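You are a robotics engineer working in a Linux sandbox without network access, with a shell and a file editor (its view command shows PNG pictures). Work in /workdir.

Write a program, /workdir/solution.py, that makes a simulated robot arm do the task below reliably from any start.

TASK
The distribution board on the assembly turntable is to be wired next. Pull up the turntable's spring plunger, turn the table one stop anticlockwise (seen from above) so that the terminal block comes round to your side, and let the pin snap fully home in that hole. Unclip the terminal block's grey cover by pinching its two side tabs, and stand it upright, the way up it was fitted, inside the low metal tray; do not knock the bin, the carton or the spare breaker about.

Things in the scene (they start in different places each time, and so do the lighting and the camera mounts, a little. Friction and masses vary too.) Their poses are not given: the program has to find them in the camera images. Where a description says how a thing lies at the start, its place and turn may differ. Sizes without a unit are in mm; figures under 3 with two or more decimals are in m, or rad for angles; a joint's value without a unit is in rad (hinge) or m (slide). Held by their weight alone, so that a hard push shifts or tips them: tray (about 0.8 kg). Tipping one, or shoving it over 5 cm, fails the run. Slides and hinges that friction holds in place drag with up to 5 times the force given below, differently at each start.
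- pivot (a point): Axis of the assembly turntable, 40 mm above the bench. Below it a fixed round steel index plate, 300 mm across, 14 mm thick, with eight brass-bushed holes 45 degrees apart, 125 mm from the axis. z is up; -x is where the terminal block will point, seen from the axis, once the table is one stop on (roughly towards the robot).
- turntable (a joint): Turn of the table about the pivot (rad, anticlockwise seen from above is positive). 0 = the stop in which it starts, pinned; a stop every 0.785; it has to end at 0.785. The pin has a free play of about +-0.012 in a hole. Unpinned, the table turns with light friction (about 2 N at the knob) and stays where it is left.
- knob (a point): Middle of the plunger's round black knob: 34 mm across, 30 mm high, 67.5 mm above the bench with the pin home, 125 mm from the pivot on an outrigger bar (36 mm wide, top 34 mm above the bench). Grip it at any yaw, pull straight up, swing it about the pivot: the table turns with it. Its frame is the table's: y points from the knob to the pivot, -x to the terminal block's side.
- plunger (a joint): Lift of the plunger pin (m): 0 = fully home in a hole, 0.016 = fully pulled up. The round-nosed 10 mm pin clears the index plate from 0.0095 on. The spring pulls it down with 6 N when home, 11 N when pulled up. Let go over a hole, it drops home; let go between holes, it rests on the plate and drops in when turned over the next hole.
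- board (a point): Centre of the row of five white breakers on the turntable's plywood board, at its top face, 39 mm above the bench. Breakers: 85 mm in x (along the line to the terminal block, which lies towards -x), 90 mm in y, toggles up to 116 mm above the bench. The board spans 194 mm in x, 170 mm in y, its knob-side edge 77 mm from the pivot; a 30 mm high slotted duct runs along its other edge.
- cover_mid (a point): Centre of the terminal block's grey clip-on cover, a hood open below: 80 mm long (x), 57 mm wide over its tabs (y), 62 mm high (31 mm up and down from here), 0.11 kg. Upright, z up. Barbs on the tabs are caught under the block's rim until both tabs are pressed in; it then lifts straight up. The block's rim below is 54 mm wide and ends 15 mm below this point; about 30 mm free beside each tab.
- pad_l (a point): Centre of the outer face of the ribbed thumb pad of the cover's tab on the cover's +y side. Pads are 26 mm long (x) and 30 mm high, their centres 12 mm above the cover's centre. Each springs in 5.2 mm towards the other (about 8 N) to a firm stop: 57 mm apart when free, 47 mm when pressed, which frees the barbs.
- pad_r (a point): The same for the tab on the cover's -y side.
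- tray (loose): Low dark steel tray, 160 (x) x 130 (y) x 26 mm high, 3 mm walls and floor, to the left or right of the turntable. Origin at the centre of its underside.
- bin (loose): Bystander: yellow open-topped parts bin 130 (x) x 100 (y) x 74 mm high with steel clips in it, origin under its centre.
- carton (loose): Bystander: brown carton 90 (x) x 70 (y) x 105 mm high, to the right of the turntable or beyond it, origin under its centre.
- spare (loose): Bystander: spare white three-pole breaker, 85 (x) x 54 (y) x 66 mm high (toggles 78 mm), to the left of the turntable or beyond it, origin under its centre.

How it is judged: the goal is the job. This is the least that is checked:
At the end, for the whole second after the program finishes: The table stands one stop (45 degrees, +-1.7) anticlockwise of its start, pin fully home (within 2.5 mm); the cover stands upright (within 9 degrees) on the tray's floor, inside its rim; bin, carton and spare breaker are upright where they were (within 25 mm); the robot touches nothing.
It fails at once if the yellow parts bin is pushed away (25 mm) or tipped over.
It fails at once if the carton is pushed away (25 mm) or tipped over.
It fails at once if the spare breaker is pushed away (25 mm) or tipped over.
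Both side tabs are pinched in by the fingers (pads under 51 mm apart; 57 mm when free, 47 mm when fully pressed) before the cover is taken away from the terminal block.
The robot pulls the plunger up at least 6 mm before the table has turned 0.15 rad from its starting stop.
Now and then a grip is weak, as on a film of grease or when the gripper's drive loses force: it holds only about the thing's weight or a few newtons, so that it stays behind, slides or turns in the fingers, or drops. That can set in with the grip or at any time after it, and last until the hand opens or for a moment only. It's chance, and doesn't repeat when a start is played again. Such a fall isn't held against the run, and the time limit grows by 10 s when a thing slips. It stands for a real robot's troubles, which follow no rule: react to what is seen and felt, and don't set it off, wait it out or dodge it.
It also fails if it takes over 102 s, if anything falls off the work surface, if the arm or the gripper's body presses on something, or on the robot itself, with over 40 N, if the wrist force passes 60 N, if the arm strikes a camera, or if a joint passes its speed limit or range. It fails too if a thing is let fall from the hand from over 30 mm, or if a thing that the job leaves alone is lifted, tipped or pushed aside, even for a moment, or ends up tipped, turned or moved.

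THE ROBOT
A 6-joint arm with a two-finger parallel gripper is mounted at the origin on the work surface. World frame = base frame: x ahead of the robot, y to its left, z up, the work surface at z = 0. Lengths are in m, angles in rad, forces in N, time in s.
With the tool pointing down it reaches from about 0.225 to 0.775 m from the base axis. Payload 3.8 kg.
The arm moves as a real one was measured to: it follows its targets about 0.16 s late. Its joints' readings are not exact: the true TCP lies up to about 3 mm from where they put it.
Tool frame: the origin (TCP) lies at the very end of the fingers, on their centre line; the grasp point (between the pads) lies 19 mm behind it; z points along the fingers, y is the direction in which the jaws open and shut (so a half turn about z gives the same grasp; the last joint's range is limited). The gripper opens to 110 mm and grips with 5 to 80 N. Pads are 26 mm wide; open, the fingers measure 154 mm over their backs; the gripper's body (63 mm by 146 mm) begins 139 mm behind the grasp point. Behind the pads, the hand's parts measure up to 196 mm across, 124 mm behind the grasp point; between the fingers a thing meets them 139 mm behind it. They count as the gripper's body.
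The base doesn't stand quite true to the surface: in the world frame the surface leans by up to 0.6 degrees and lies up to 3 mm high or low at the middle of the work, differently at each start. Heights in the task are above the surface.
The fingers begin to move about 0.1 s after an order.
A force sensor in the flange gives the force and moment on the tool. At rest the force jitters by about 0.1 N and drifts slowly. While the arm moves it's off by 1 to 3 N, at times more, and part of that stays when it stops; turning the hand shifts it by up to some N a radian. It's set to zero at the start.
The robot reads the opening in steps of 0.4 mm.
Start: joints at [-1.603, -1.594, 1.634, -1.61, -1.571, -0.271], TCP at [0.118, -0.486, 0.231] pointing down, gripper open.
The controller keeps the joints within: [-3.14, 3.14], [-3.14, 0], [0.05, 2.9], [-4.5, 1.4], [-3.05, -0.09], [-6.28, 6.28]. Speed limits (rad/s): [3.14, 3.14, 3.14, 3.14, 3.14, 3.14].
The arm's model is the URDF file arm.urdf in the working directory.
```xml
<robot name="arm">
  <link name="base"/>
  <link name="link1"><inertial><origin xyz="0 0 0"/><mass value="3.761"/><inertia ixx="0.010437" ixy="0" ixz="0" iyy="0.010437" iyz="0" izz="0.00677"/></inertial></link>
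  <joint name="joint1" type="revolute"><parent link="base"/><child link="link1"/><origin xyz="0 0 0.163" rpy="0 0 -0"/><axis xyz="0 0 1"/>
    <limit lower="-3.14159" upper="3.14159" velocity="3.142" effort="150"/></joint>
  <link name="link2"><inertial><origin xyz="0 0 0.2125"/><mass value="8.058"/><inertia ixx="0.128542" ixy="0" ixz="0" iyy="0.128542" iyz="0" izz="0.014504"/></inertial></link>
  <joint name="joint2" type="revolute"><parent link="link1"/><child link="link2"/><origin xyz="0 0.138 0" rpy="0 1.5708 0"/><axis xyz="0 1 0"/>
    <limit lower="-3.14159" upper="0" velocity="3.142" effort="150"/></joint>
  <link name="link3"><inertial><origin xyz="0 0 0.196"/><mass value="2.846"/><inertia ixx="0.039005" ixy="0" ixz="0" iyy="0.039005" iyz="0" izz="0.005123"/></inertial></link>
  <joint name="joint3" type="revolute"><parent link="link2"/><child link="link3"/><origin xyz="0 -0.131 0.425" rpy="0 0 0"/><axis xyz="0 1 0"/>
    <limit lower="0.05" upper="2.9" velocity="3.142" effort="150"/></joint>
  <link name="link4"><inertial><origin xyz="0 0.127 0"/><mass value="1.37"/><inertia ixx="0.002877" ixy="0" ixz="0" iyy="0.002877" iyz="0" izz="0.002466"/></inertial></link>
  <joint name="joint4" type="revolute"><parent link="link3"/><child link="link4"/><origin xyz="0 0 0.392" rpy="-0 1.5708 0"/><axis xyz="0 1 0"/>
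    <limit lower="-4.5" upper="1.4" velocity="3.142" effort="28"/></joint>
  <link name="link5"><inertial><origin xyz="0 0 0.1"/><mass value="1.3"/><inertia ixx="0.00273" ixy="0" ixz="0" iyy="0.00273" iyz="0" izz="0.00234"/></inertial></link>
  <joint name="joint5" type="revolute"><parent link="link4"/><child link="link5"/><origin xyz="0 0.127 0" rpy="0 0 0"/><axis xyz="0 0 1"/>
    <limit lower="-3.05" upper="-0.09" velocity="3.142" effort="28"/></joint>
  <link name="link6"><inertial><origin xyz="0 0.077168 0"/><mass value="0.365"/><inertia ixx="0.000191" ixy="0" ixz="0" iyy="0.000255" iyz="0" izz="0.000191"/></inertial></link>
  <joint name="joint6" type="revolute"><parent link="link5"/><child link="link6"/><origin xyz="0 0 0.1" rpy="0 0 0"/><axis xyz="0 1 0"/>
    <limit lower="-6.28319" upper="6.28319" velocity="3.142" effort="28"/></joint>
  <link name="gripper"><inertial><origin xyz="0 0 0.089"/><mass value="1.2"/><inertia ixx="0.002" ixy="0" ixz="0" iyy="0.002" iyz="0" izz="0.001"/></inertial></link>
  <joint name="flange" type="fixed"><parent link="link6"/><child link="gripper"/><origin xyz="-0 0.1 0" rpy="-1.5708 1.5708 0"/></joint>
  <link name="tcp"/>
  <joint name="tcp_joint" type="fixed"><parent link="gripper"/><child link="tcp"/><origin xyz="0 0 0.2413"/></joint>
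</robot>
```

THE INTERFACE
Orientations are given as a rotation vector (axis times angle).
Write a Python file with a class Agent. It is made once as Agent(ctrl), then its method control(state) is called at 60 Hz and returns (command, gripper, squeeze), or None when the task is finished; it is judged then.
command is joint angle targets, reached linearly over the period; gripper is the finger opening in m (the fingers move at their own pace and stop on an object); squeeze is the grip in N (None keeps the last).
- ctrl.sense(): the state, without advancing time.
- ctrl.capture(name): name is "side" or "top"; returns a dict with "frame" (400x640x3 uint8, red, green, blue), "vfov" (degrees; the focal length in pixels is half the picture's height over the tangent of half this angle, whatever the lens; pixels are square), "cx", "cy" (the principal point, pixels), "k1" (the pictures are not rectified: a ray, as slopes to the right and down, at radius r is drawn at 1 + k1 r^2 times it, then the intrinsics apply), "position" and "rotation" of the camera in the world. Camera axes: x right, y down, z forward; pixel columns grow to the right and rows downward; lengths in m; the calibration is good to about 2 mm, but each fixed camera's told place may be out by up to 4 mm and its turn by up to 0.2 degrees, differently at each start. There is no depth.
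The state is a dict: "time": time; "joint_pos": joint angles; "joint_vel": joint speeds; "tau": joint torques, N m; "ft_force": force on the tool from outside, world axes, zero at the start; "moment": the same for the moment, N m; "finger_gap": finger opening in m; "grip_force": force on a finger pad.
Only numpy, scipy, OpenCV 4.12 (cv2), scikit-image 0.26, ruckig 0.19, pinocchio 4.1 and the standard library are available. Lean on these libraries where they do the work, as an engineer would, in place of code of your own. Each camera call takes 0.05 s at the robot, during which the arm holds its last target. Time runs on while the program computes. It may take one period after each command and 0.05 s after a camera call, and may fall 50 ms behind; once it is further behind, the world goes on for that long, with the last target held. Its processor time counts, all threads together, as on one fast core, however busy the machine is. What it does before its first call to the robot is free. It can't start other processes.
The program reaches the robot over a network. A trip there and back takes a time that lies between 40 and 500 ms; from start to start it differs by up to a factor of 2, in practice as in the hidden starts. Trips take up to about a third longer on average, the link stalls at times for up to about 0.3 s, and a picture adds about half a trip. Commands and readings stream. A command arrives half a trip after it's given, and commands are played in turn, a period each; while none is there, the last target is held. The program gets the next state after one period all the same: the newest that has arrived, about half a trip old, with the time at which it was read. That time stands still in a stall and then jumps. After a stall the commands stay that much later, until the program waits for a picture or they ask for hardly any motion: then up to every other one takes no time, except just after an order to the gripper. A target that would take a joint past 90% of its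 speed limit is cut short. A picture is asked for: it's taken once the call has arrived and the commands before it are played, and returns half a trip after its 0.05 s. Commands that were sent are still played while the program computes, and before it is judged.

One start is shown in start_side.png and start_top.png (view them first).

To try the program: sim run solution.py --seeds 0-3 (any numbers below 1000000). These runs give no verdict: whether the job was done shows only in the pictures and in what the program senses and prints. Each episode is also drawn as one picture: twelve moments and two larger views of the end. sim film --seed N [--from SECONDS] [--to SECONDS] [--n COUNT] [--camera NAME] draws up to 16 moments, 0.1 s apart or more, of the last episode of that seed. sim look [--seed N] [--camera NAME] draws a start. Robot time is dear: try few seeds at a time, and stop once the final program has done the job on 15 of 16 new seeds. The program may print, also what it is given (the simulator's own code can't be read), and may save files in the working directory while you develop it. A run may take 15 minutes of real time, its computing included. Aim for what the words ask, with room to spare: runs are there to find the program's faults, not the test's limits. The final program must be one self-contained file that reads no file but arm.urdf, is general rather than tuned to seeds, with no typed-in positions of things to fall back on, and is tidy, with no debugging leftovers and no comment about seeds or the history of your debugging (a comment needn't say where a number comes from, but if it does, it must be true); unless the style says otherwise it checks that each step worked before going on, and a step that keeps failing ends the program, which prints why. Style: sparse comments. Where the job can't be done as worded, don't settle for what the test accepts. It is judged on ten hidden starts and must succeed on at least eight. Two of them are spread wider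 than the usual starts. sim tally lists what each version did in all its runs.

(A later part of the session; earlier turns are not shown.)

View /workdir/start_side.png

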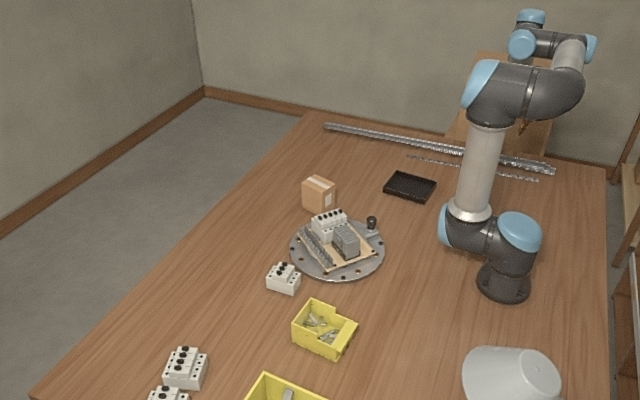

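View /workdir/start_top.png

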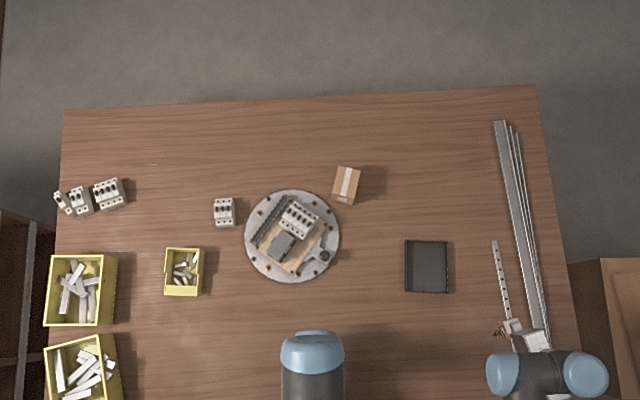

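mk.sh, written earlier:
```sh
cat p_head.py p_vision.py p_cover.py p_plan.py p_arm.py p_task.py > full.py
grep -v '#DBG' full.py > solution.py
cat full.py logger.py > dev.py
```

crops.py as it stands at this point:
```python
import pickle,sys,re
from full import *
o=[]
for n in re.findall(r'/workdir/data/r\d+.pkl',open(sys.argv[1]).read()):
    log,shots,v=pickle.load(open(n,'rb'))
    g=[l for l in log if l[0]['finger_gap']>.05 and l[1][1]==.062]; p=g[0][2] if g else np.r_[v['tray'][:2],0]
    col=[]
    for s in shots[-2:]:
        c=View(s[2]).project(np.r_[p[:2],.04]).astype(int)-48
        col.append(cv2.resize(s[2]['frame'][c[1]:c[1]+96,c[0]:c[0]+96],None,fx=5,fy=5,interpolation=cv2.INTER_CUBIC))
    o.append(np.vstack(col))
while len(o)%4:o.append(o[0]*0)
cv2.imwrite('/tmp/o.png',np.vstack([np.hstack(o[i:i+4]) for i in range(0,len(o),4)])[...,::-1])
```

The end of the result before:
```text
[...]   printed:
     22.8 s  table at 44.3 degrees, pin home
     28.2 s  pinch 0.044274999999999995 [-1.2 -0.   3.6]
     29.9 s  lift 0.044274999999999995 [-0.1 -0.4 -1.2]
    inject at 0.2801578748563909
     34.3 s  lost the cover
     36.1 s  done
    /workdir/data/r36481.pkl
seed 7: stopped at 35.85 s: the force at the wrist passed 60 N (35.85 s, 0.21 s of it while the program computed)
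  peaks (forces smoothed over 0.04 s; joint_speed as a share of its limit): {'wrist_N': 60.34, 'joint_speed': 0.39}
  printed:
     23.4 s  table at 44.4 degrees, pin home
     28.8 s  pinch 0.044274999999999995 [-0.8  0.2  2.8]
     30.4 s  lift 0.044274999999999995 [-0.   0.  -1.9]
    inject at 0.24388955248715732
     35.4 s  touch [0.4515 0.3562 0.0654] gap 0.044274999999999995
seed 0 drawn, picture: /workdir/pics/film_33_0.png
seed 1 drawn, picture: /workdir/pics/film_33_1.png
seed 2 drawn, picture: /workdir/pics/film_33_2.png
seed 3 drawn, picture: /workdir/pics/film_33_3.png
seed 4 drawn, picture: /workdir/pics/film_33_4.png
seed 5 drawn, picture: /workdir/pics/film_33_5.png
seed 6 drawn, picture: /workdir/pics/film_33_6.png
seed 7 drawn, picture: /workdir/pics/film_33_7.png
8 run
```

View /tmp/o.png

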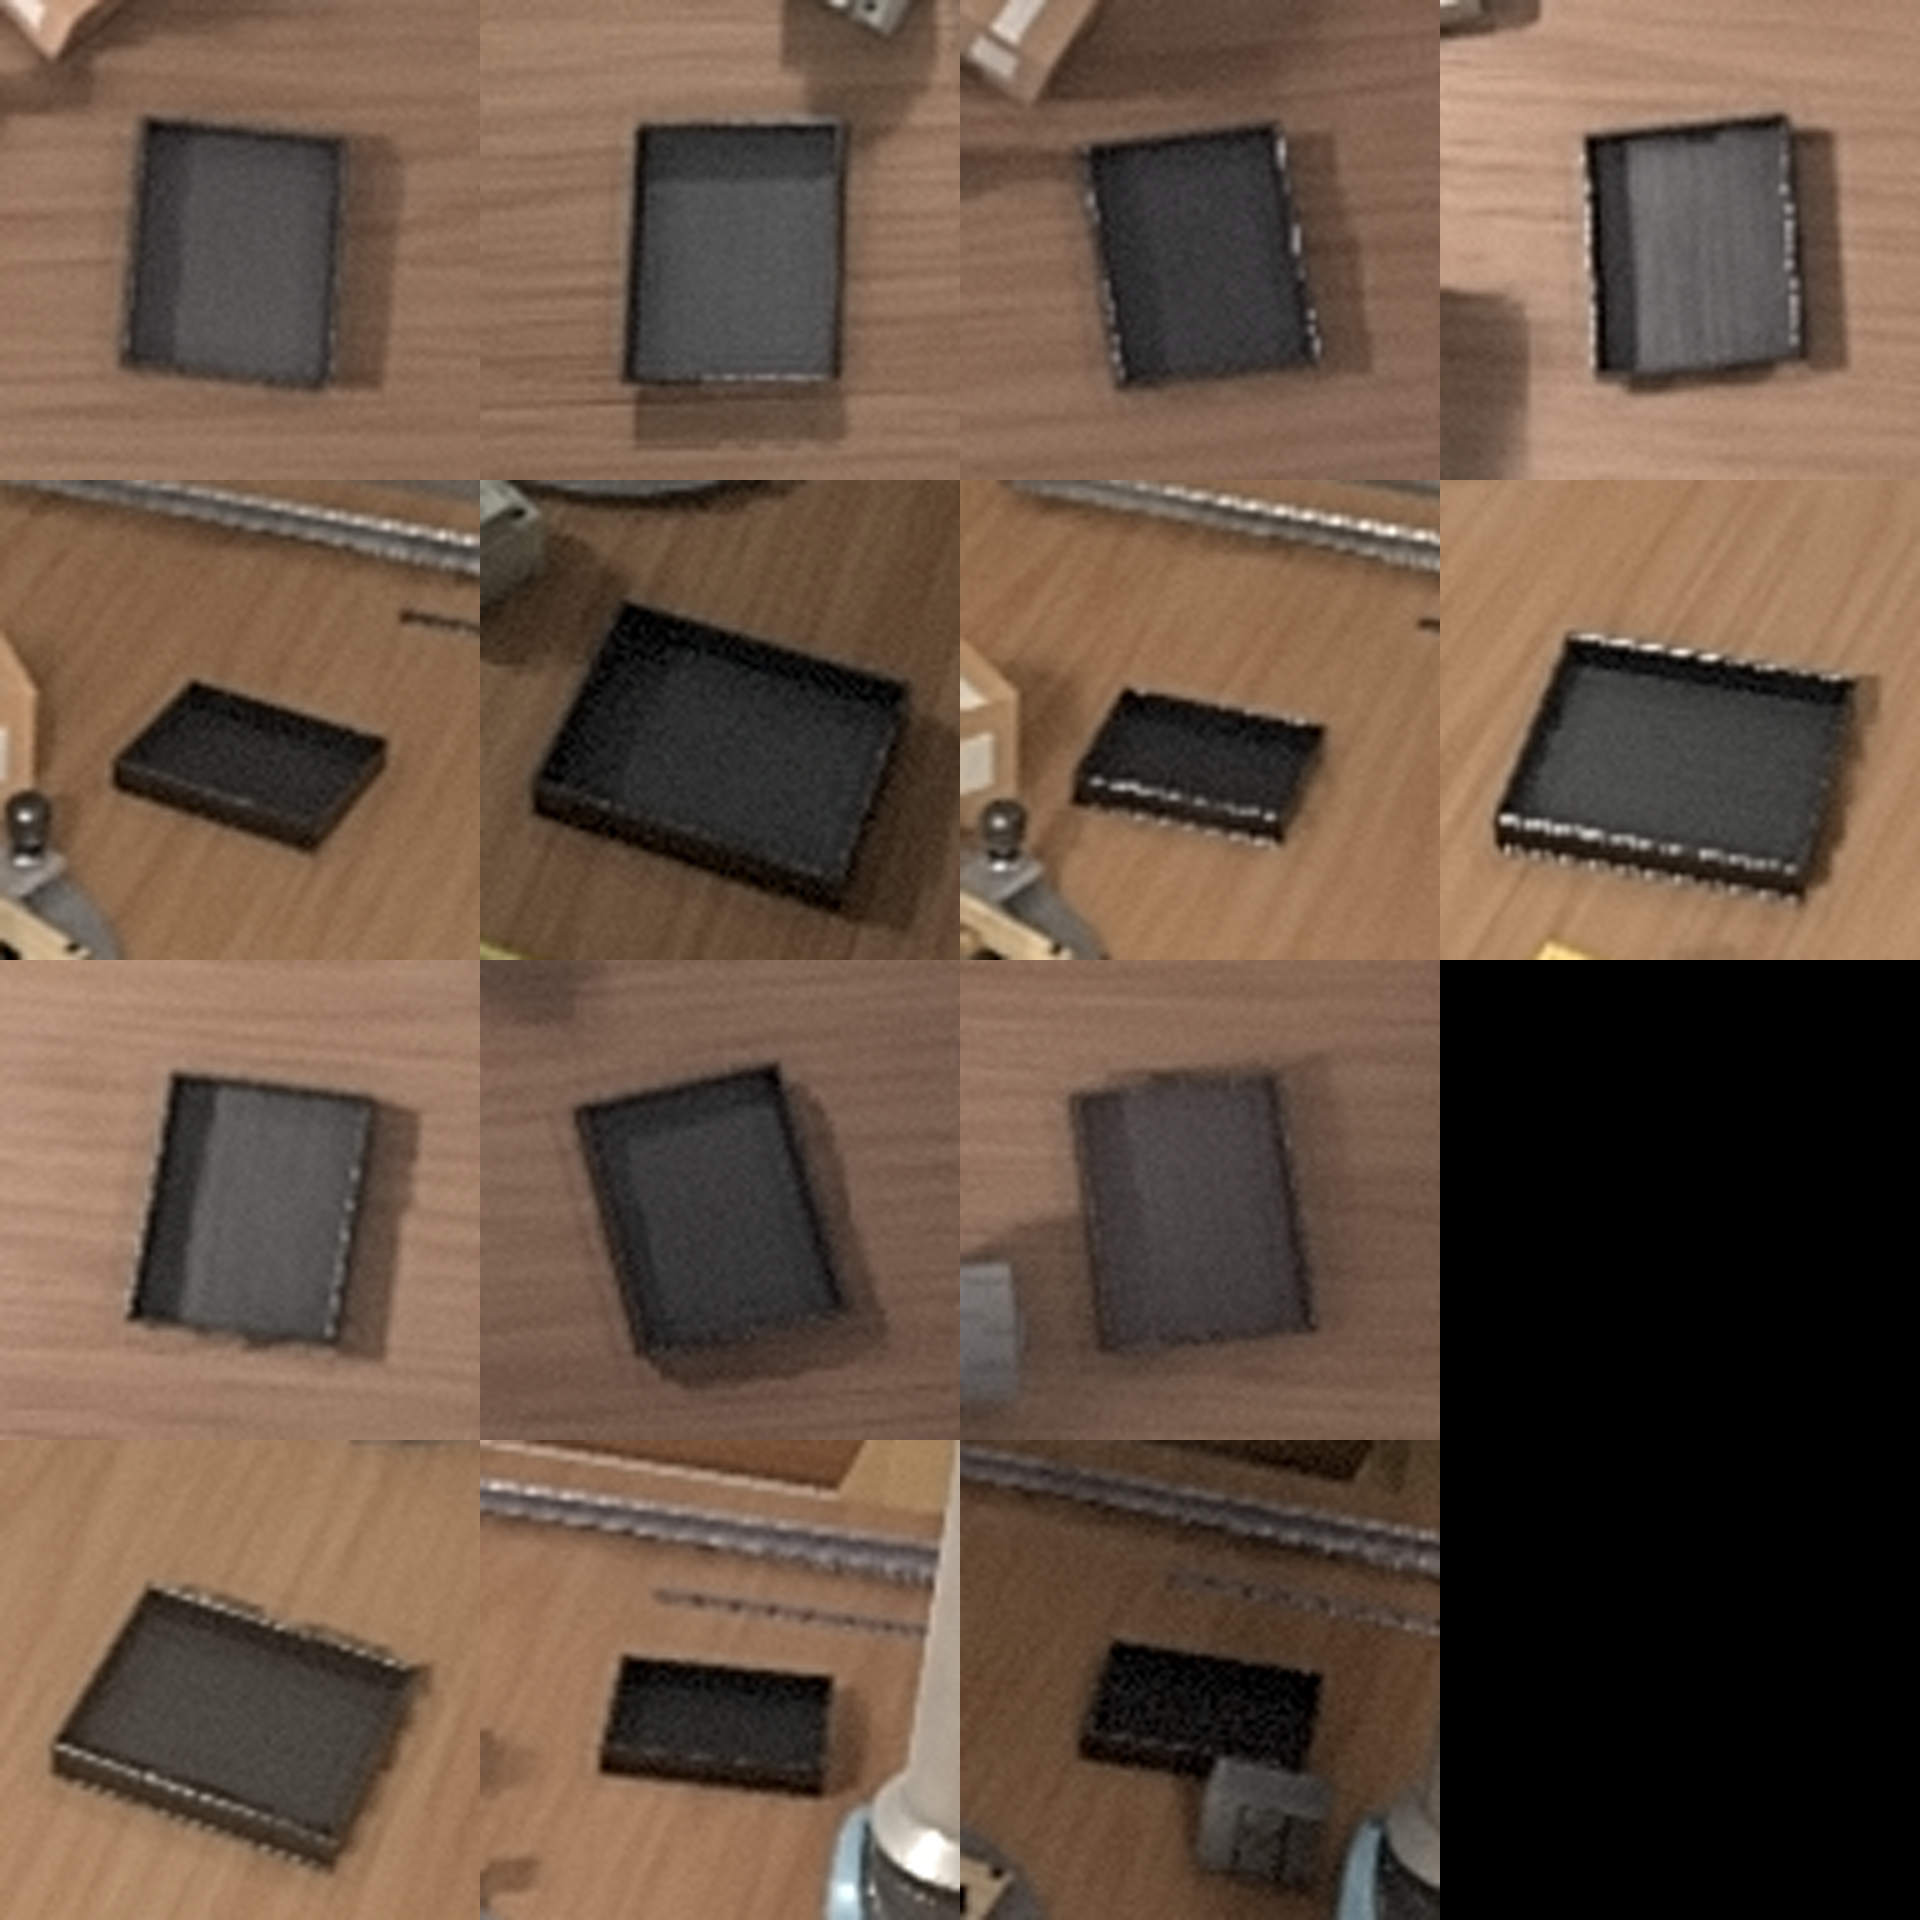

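```bash
cd /workdir; sed -i "s/l\[0\]\['finger_gap'\]>.05 and //" crops.py; python crops.py /tmp/out.txt; sim film --seed 7 --from 33.3 --to 35.8 --n 16 --camera side
```

View /tmp/o.png

View /workdir/pics/film_33_7.png

```text
picture: /workdir/pics/part_0_7.png
```

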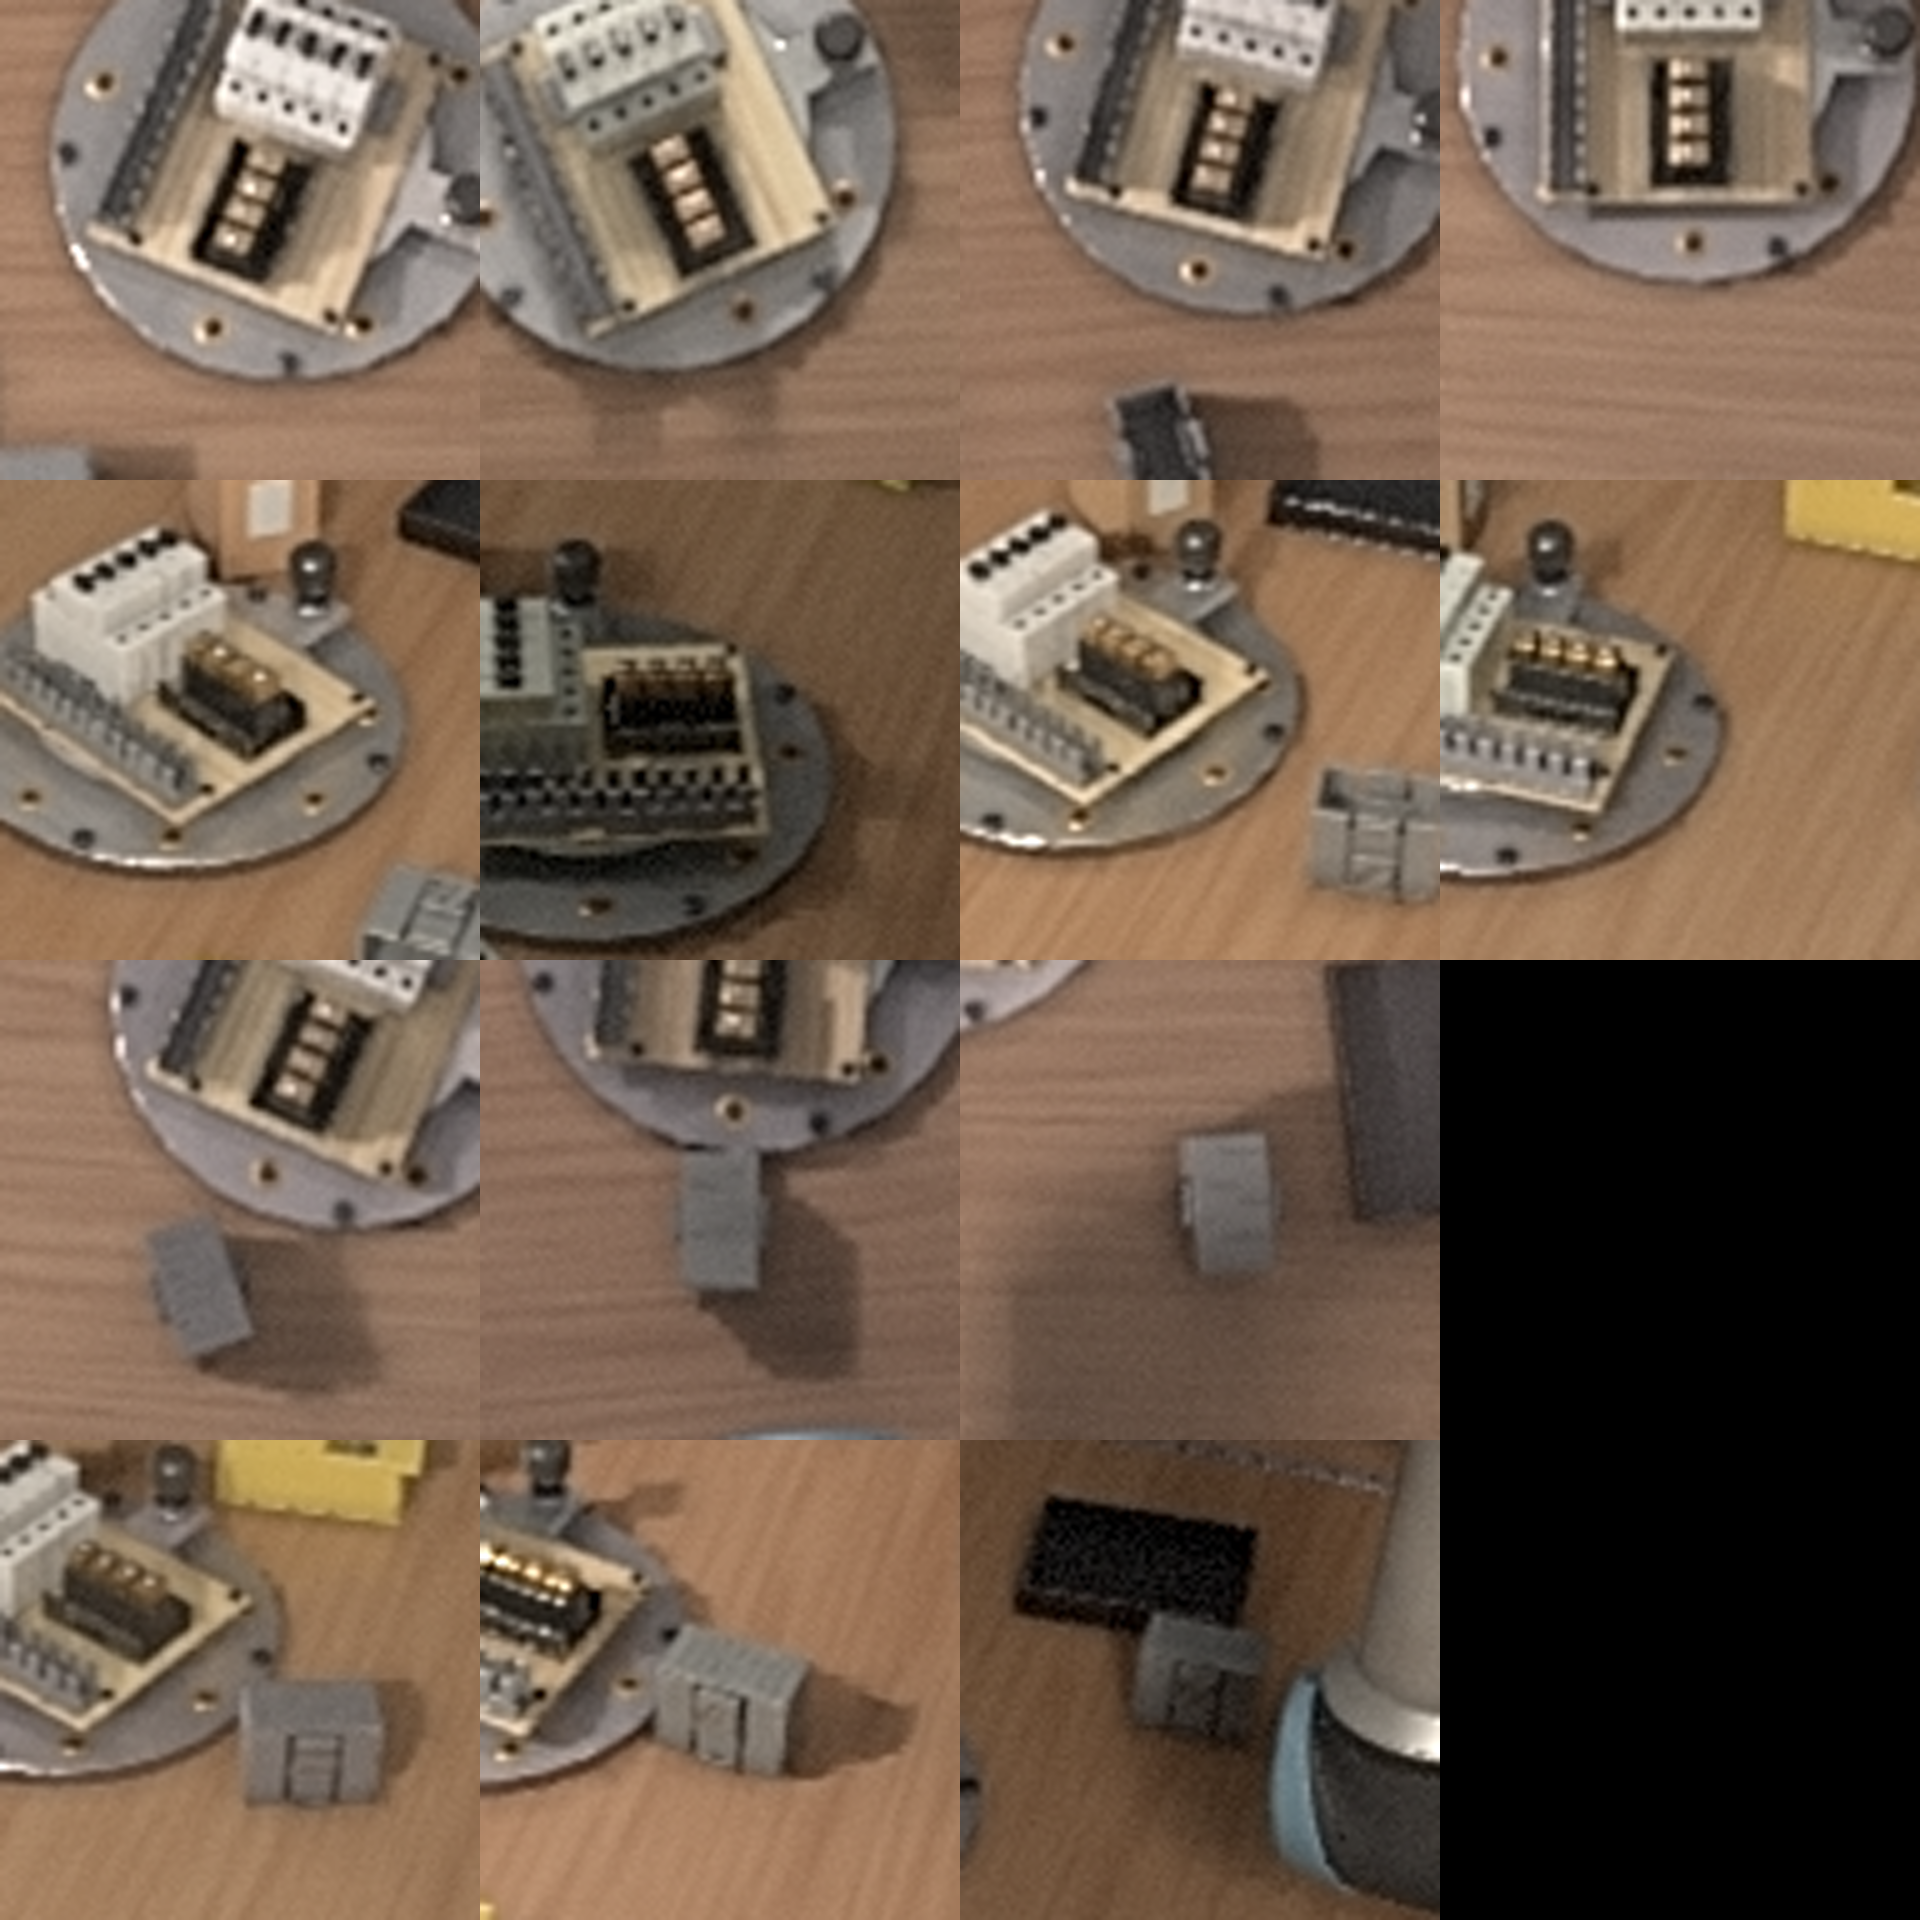

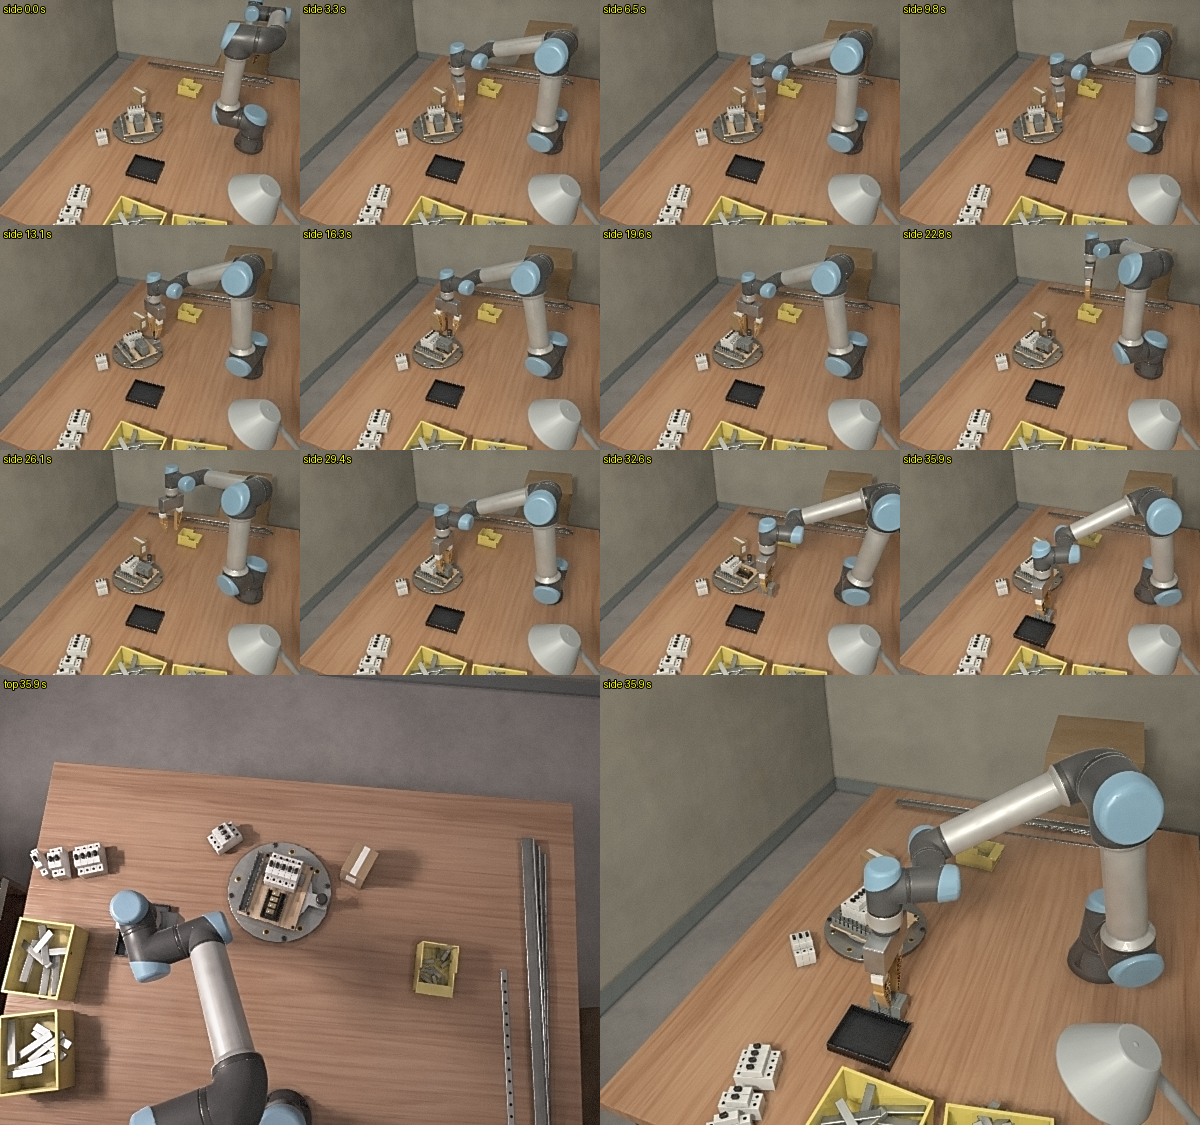

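```bash
cd /workdir; cat > p_cover.py <<'E'
CORNERS = np.array([[x, y, z] for x in (-1, 1) for y in (-1, 1) for z in (-1, 1)]) * COVER_HALF
FACES = np.vstack([np.eye(3), -np.eye(3)])
# Each edge as (its two faces), directed anticlockwise round the first seen from outside.
EDGE_FACES = np.array([(a, b) for a in range(6) for b in range(a + 1, 6) if b != a + 3])
EDGE_ENDS = np.array([[(FACES[a] + FACES[b] + s * np.cross(FACES[a], FACES[b])) * COVER_HALF for s in (-1, 1)]
                      for a, b in EDGE_FACES])


class Evidence:
    """How well one picture supports poses of the cover, given an earlier one with the cover on its seat."""

    def __init__(self, view, before, table):
        self.view = view
        now, old = (cv2.GaussianBlur(v.image, (0, 0), 0.7) for v in (view, before))
        now *= np.median(old[::4, ::4] / (now[::4, ::4] + 1e-3), axis=(0, 1))
        lid = place(table, COVER_SEAT + rectangle(COVER_HALF[:2] * 0.6, COVER_HALF[2])[0])
        grey = np.array([np.median(before.sample(old[..., c], lid)) for c in range(3)])
        light, old_light = (np.log(image.mean(-1) + 10) for image in (now, old))
        tint, old_tint = ((image[..., 0] / grey[0] - image[..., 2] / grey[2]) / (image.mean(-1) / grey.mean() + 0.1)
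                          for image in (now, old))
        self.shade = light - np.log(grey.mean() + 10)
        coloured = np.clip((np.abs(tint) - 0.08) / 0.14, 0, 1)
        unlike = np.maximum(coloured, np.clip((self.shade - 0.3) / 0.15, 0, 1))
        brighter = np.clip((light - old_light - 0.04) / 0.08, 0, 1)
        darker = np.clip((old_light - light - 0.04) / 0.08, 0, 1)
        greyer = np.clip((np.abs(old_tint) - np.abs(tint) - 0.08) / 0.1, 0, 1)
        # Grey that merely darkened may be cover or shadow, and counts for neither.
        support = np.maximum(np.maximum(brighter, greyer) * 1.5, darker * 0.55) - 0.5
        seat = np.zeros(light.shape, np.uint8)
        outline = cv2.convexHull(view.project(place(table, COVER_SEAT + CORNERS * 1.1)).round().astype(np.int32))
        cv2.fillConvexPoly(seat, outline, 1)
        support = np.where(seat, np.clip((self.shade + 0.75) / 0.4, -1, 1), support)
        self.support = ((1 - unlike) * support - unlike).astype(np.float32)
        rows = np.cumsum(self.support, axis=1) - self.support / 2
        slopes = [cv2.Sobel(channel, cv2.CV_32F, *d, scale=1 / 8) for channel in (light, tint) for d in ((1, 0), (0, 1))]
        self.rows, self.slopes = rows.astype(np.float32), np.dstack(slopes)

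    def score(self, centres, rotations):
        view = self.view
        ends = view.project(centres[:, None] + EDGE_ENDS.reshape(-1, 3) @ rotations.transpose(0, 2, 1))
        start, span = ends[:, ::2], ends[:, 1::2] - ends[:, ::2]
        eye = np.einsum("ni,nij->nj", view.position - centres, rotations)
        facing = (eye @ FACES.T > np.tile(COVER_HALF, 2))[:, EDGE_FACES].astype(np.float32)
        pixels = (start[:, :, None] + span[:, :, None] * np.linspace(0.06, 0.94, 8)[:, None]).astype(np.float32)
        pixels = pixels.reshape(len(centres), -1, 2)
        rows, slopes = (cv2.remap(image, pixels, None, cv2.INTER_LINEAR).reshape(len(centres), 12, 8, -1)
                        for image in (self.rows, self.slopes))
        # Green's theorem: the support inside the outline, from row sums along it.
        inside = (rows.mean((2, 3)) * span[..., 1] * (facing[..., 1] - facing[..., 0])).sum(1)
        across = span[..., None, ::-1] * [1, -1]
        contrast = sum(np.abs((slopes[..., c:c + 2] * across).sum(-1).mean(-1)) for c in (0, 2))
        length = np.linalg.norm(span, axis=-1)
        edges = (np.minimum(contrast / 0.08, length) * facing.max(-1)).sum(1)
        return inside + edges


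def find_cover(evidence, scene, table):
    """Centre and rotation of the cover wherever it lies, by a stochastic search over resting poses."""
    top = evidence[0]
    plan = cv2.blur(top.view.sample(top.support, GRID + 0.05 * UP), (11, 11))
    plan[(np.linalg.norm(GRID[..., :2] - table[:2], axis=-1) > 0.6) | (np.hypot(GRID[..., 0], GRID[..., 1]) < 0.17)] = -1
    spot = GRID[np.unravel_index(plan.argmax(), plan.shape)]
    if plan.max() < 0.1:
        return None

    def score(centres, turns):
        rotations = turns.as_matrix()
        lowest = centres[:, 2] - np.abs(rotations[:, 2]) @ COVER_HALF
        astray = np.maximum(-0.004 - lowest, lowest - scene.floor_near(centres) - 0.004).clip(0)
        return sum(view.score(centres, rotations) for view in evidence) - 8000 * astray

    rng = np.random.default_rng(0)
    resting = Rotation.from_rotvec([[0, 0, 0], [np.pi / 2, 0, 0], [0, np.pi / 2, 0]])
    turns = Rotation.concatenate([Rotation.from_rotvec(yaw * UP) * resting for yaw in np.arange(8) * np.pi / 8])
    centres = spot + (np.abs(turns.as_matrix()[:, 2]) @ COVER_HALF + scene.floor_near(spot[None]) / 2)[:, None] * UP
    for spread in np.geomspace(1, 0.03, 26):
        count, brood = len(centres), 1200 // len(centres)
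        parent = np.repeat(np.arange(count), brood)
        noise = rng.normal(size=(count, brood, 6)) * rng.uniform(size=(count, brood, 1)) * spread
        noise[:, 0] = 0
        noise = noise.reshape(-1, 6)
        centres, turns = centres[parent] + 0.014 * noise[:, :3], Rotation.from_rotvec(0.35 * noise[:, 3:]) * turns[parent]
        scores = score(centres, turns)
        best = scores.reshape(count, brood).argmax(1) + np.arange(count) * brood
        best = best[np.argsort(-scores[best])[:max(4, int(24 * min(1, 2 * spread)))]]
        centres, turns = centres[best], turns[best]
    return centres[0], turns[0].as_matrix(), scores[best]


class Scene:
    """The fixed things near the cover's way, as heights above the bench."""

    # x and y ranges and top height in the table's frame: board, duct, breakers, block, knob.
    PARTS = np.array([[-102, 92, -77, 93, 39], [-95, 88, 66, 93, 69], [0, 86, -45, 45, 116],
                      [-95, -15, -27, 27, 59], [-90, -20, -14, 14, 82], [-18, 18, -143, -107, 83]]) / 1000

    def __init__(self, table, tray):
        self.table, self.tray = table, tray

    def height(self, points, margin):
        x, y, _ = np.moveaxis(local(self.table, points), -1, 0)
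        height = np.where(np.hypot(x, y) < PLATE_RADIUS + margin, PLATE_TOP, 0.0)
        for x0, x1, y0, y1, z in self.PARTS:
            height = np.maximum(height, z * ((x > x0 - margin) & (x < x1 + margin) & (y > y0 - margin) & (y < y1 + margin)))
        outside = (np.abs(local(self.tray, points)[..., :2]) - TRAY_HALF).max(-1)
        return np.maximum(height, (outside < margin) * np.where(outside > -TRAY_WALL - margin, TRAY_RIM, TRAY_WALL))

    def floor_near(self, points):
        return self.height(points, 0.03)


E
cat >> p_vision.py <<'E'
def align(view, table):
    """Shift the camera so that it sees the turntable where the hand felt it."""
    darkness = cv2.GaussianBlur(view.log, (0, 0), 2.2) - cv2.GaussianBlur(view.log, (0, 0), 0.9)
    steps = np.arange(-0.022, 0.0221, 0.001)
    shifts = np.array([[dx, dy, 0] for dx in steps for dy in steps])
    spots = place(table, np.vstack([BOARD_SPOTS, HOLE_SPOTS]))
    return shifts[view.sample(darkness, spots + shifts[:, None]).mean(-1).argmax()]


E
sh mk.sh; cat > t2.py <<'E'
import pickle,sys,glob,time
from full import *
o=[]
for n in sys.argv[1:]:
    log,shots,v=pickle.load(open(n,'rb'))
    T=v['table'];V=[View(s[2]) for s in shots[1:3]+shots[-2:]]
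    sh=[align(x,T) for x in V[:2]]
    for k,x in enumerate(V): x.position=x.position-sh[k%2]
    t=time.time();E=[Evidence(V[2+k],V[k],T) for k in(0,1)];t1=time.time()
    r=find_cover(E,Scene(T,v['tray']-np.r_[sh[0][:2],0]),T)
    c,R=r[:2]
    print(n,(np.array(sh)[:,:2].ravel()*1e3).round(),c.round(3),R[2].round(2),r[2].round(),round(t1-t,2),round(time.time()-t1,2),(c[:2]-v['tray'][:2]).round(3))
    col=[]
    for e in E:
        u=e.view.project(c).astype(int)-30
        im=cv2.resize(e.view.image[u[1]:u[1]+60,u[0]:u[0]+60],None,fx=4,fy=4,interpolation=cv2.INTER_CUBIC).clip(0,255).astype(np.uint8)
        su=cv2.resize((e.support[u[1]:u[1]+60,u[0]:u[0]+60]*127+127).astype(np.uint8),None,fx=4,fy=4,interpolation=cv2.INTER_NEAREST)[...,None].repeat(3,2)
        for a,b in ((e.view.project(c+EDGE_ENDS@R.T)-u+.5)*4).astype(int): cv2.line(su,tuple(a),tuple(b),(255,0,0))
        for a in ((e.view.project(c+CORNERS@R.T)-u+.5)*4).astype(int): cv2.circle(im,tuple(a),1,(255,0,0),-1)
        cv2.line(su,*[tuple(((e.view.project(c+k*R[:,2])-u+.5)*4).astype(int)) for k in(0,.06)],(0,200,0),2)
        col+=[im,su]
    o.append(np.hstack(col))
if len(o)%2:o.append(o[0]*0)
cv2.imwrite('/tmp/o.png',np.vstack([np.hstack(o[i:i+2]) for i in range(0,len(o),2)])[...,::-1])
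E
python t2.py sets/a/r{7210,85676,22979,25939,54239,46244,36481,53653,18776,41735,18968,62374}.pkl
```

View /tmp/o.png

```text
sets/a/r7210.pkl [ 4.  0. -7.  1.] [0.402 0.154 0.033] [-0.2   0.97  0.14] [1288. 1278. 1276. 1275.] 0.06 0.6 [-0.091  0.472]
Traceback (most recent call last):
  File "/workdir/t2.py", line 11, in <module>
    c,R=r[:2]
        ~^^^^
TypeError: 'NoneType' object is not subscriptable
```

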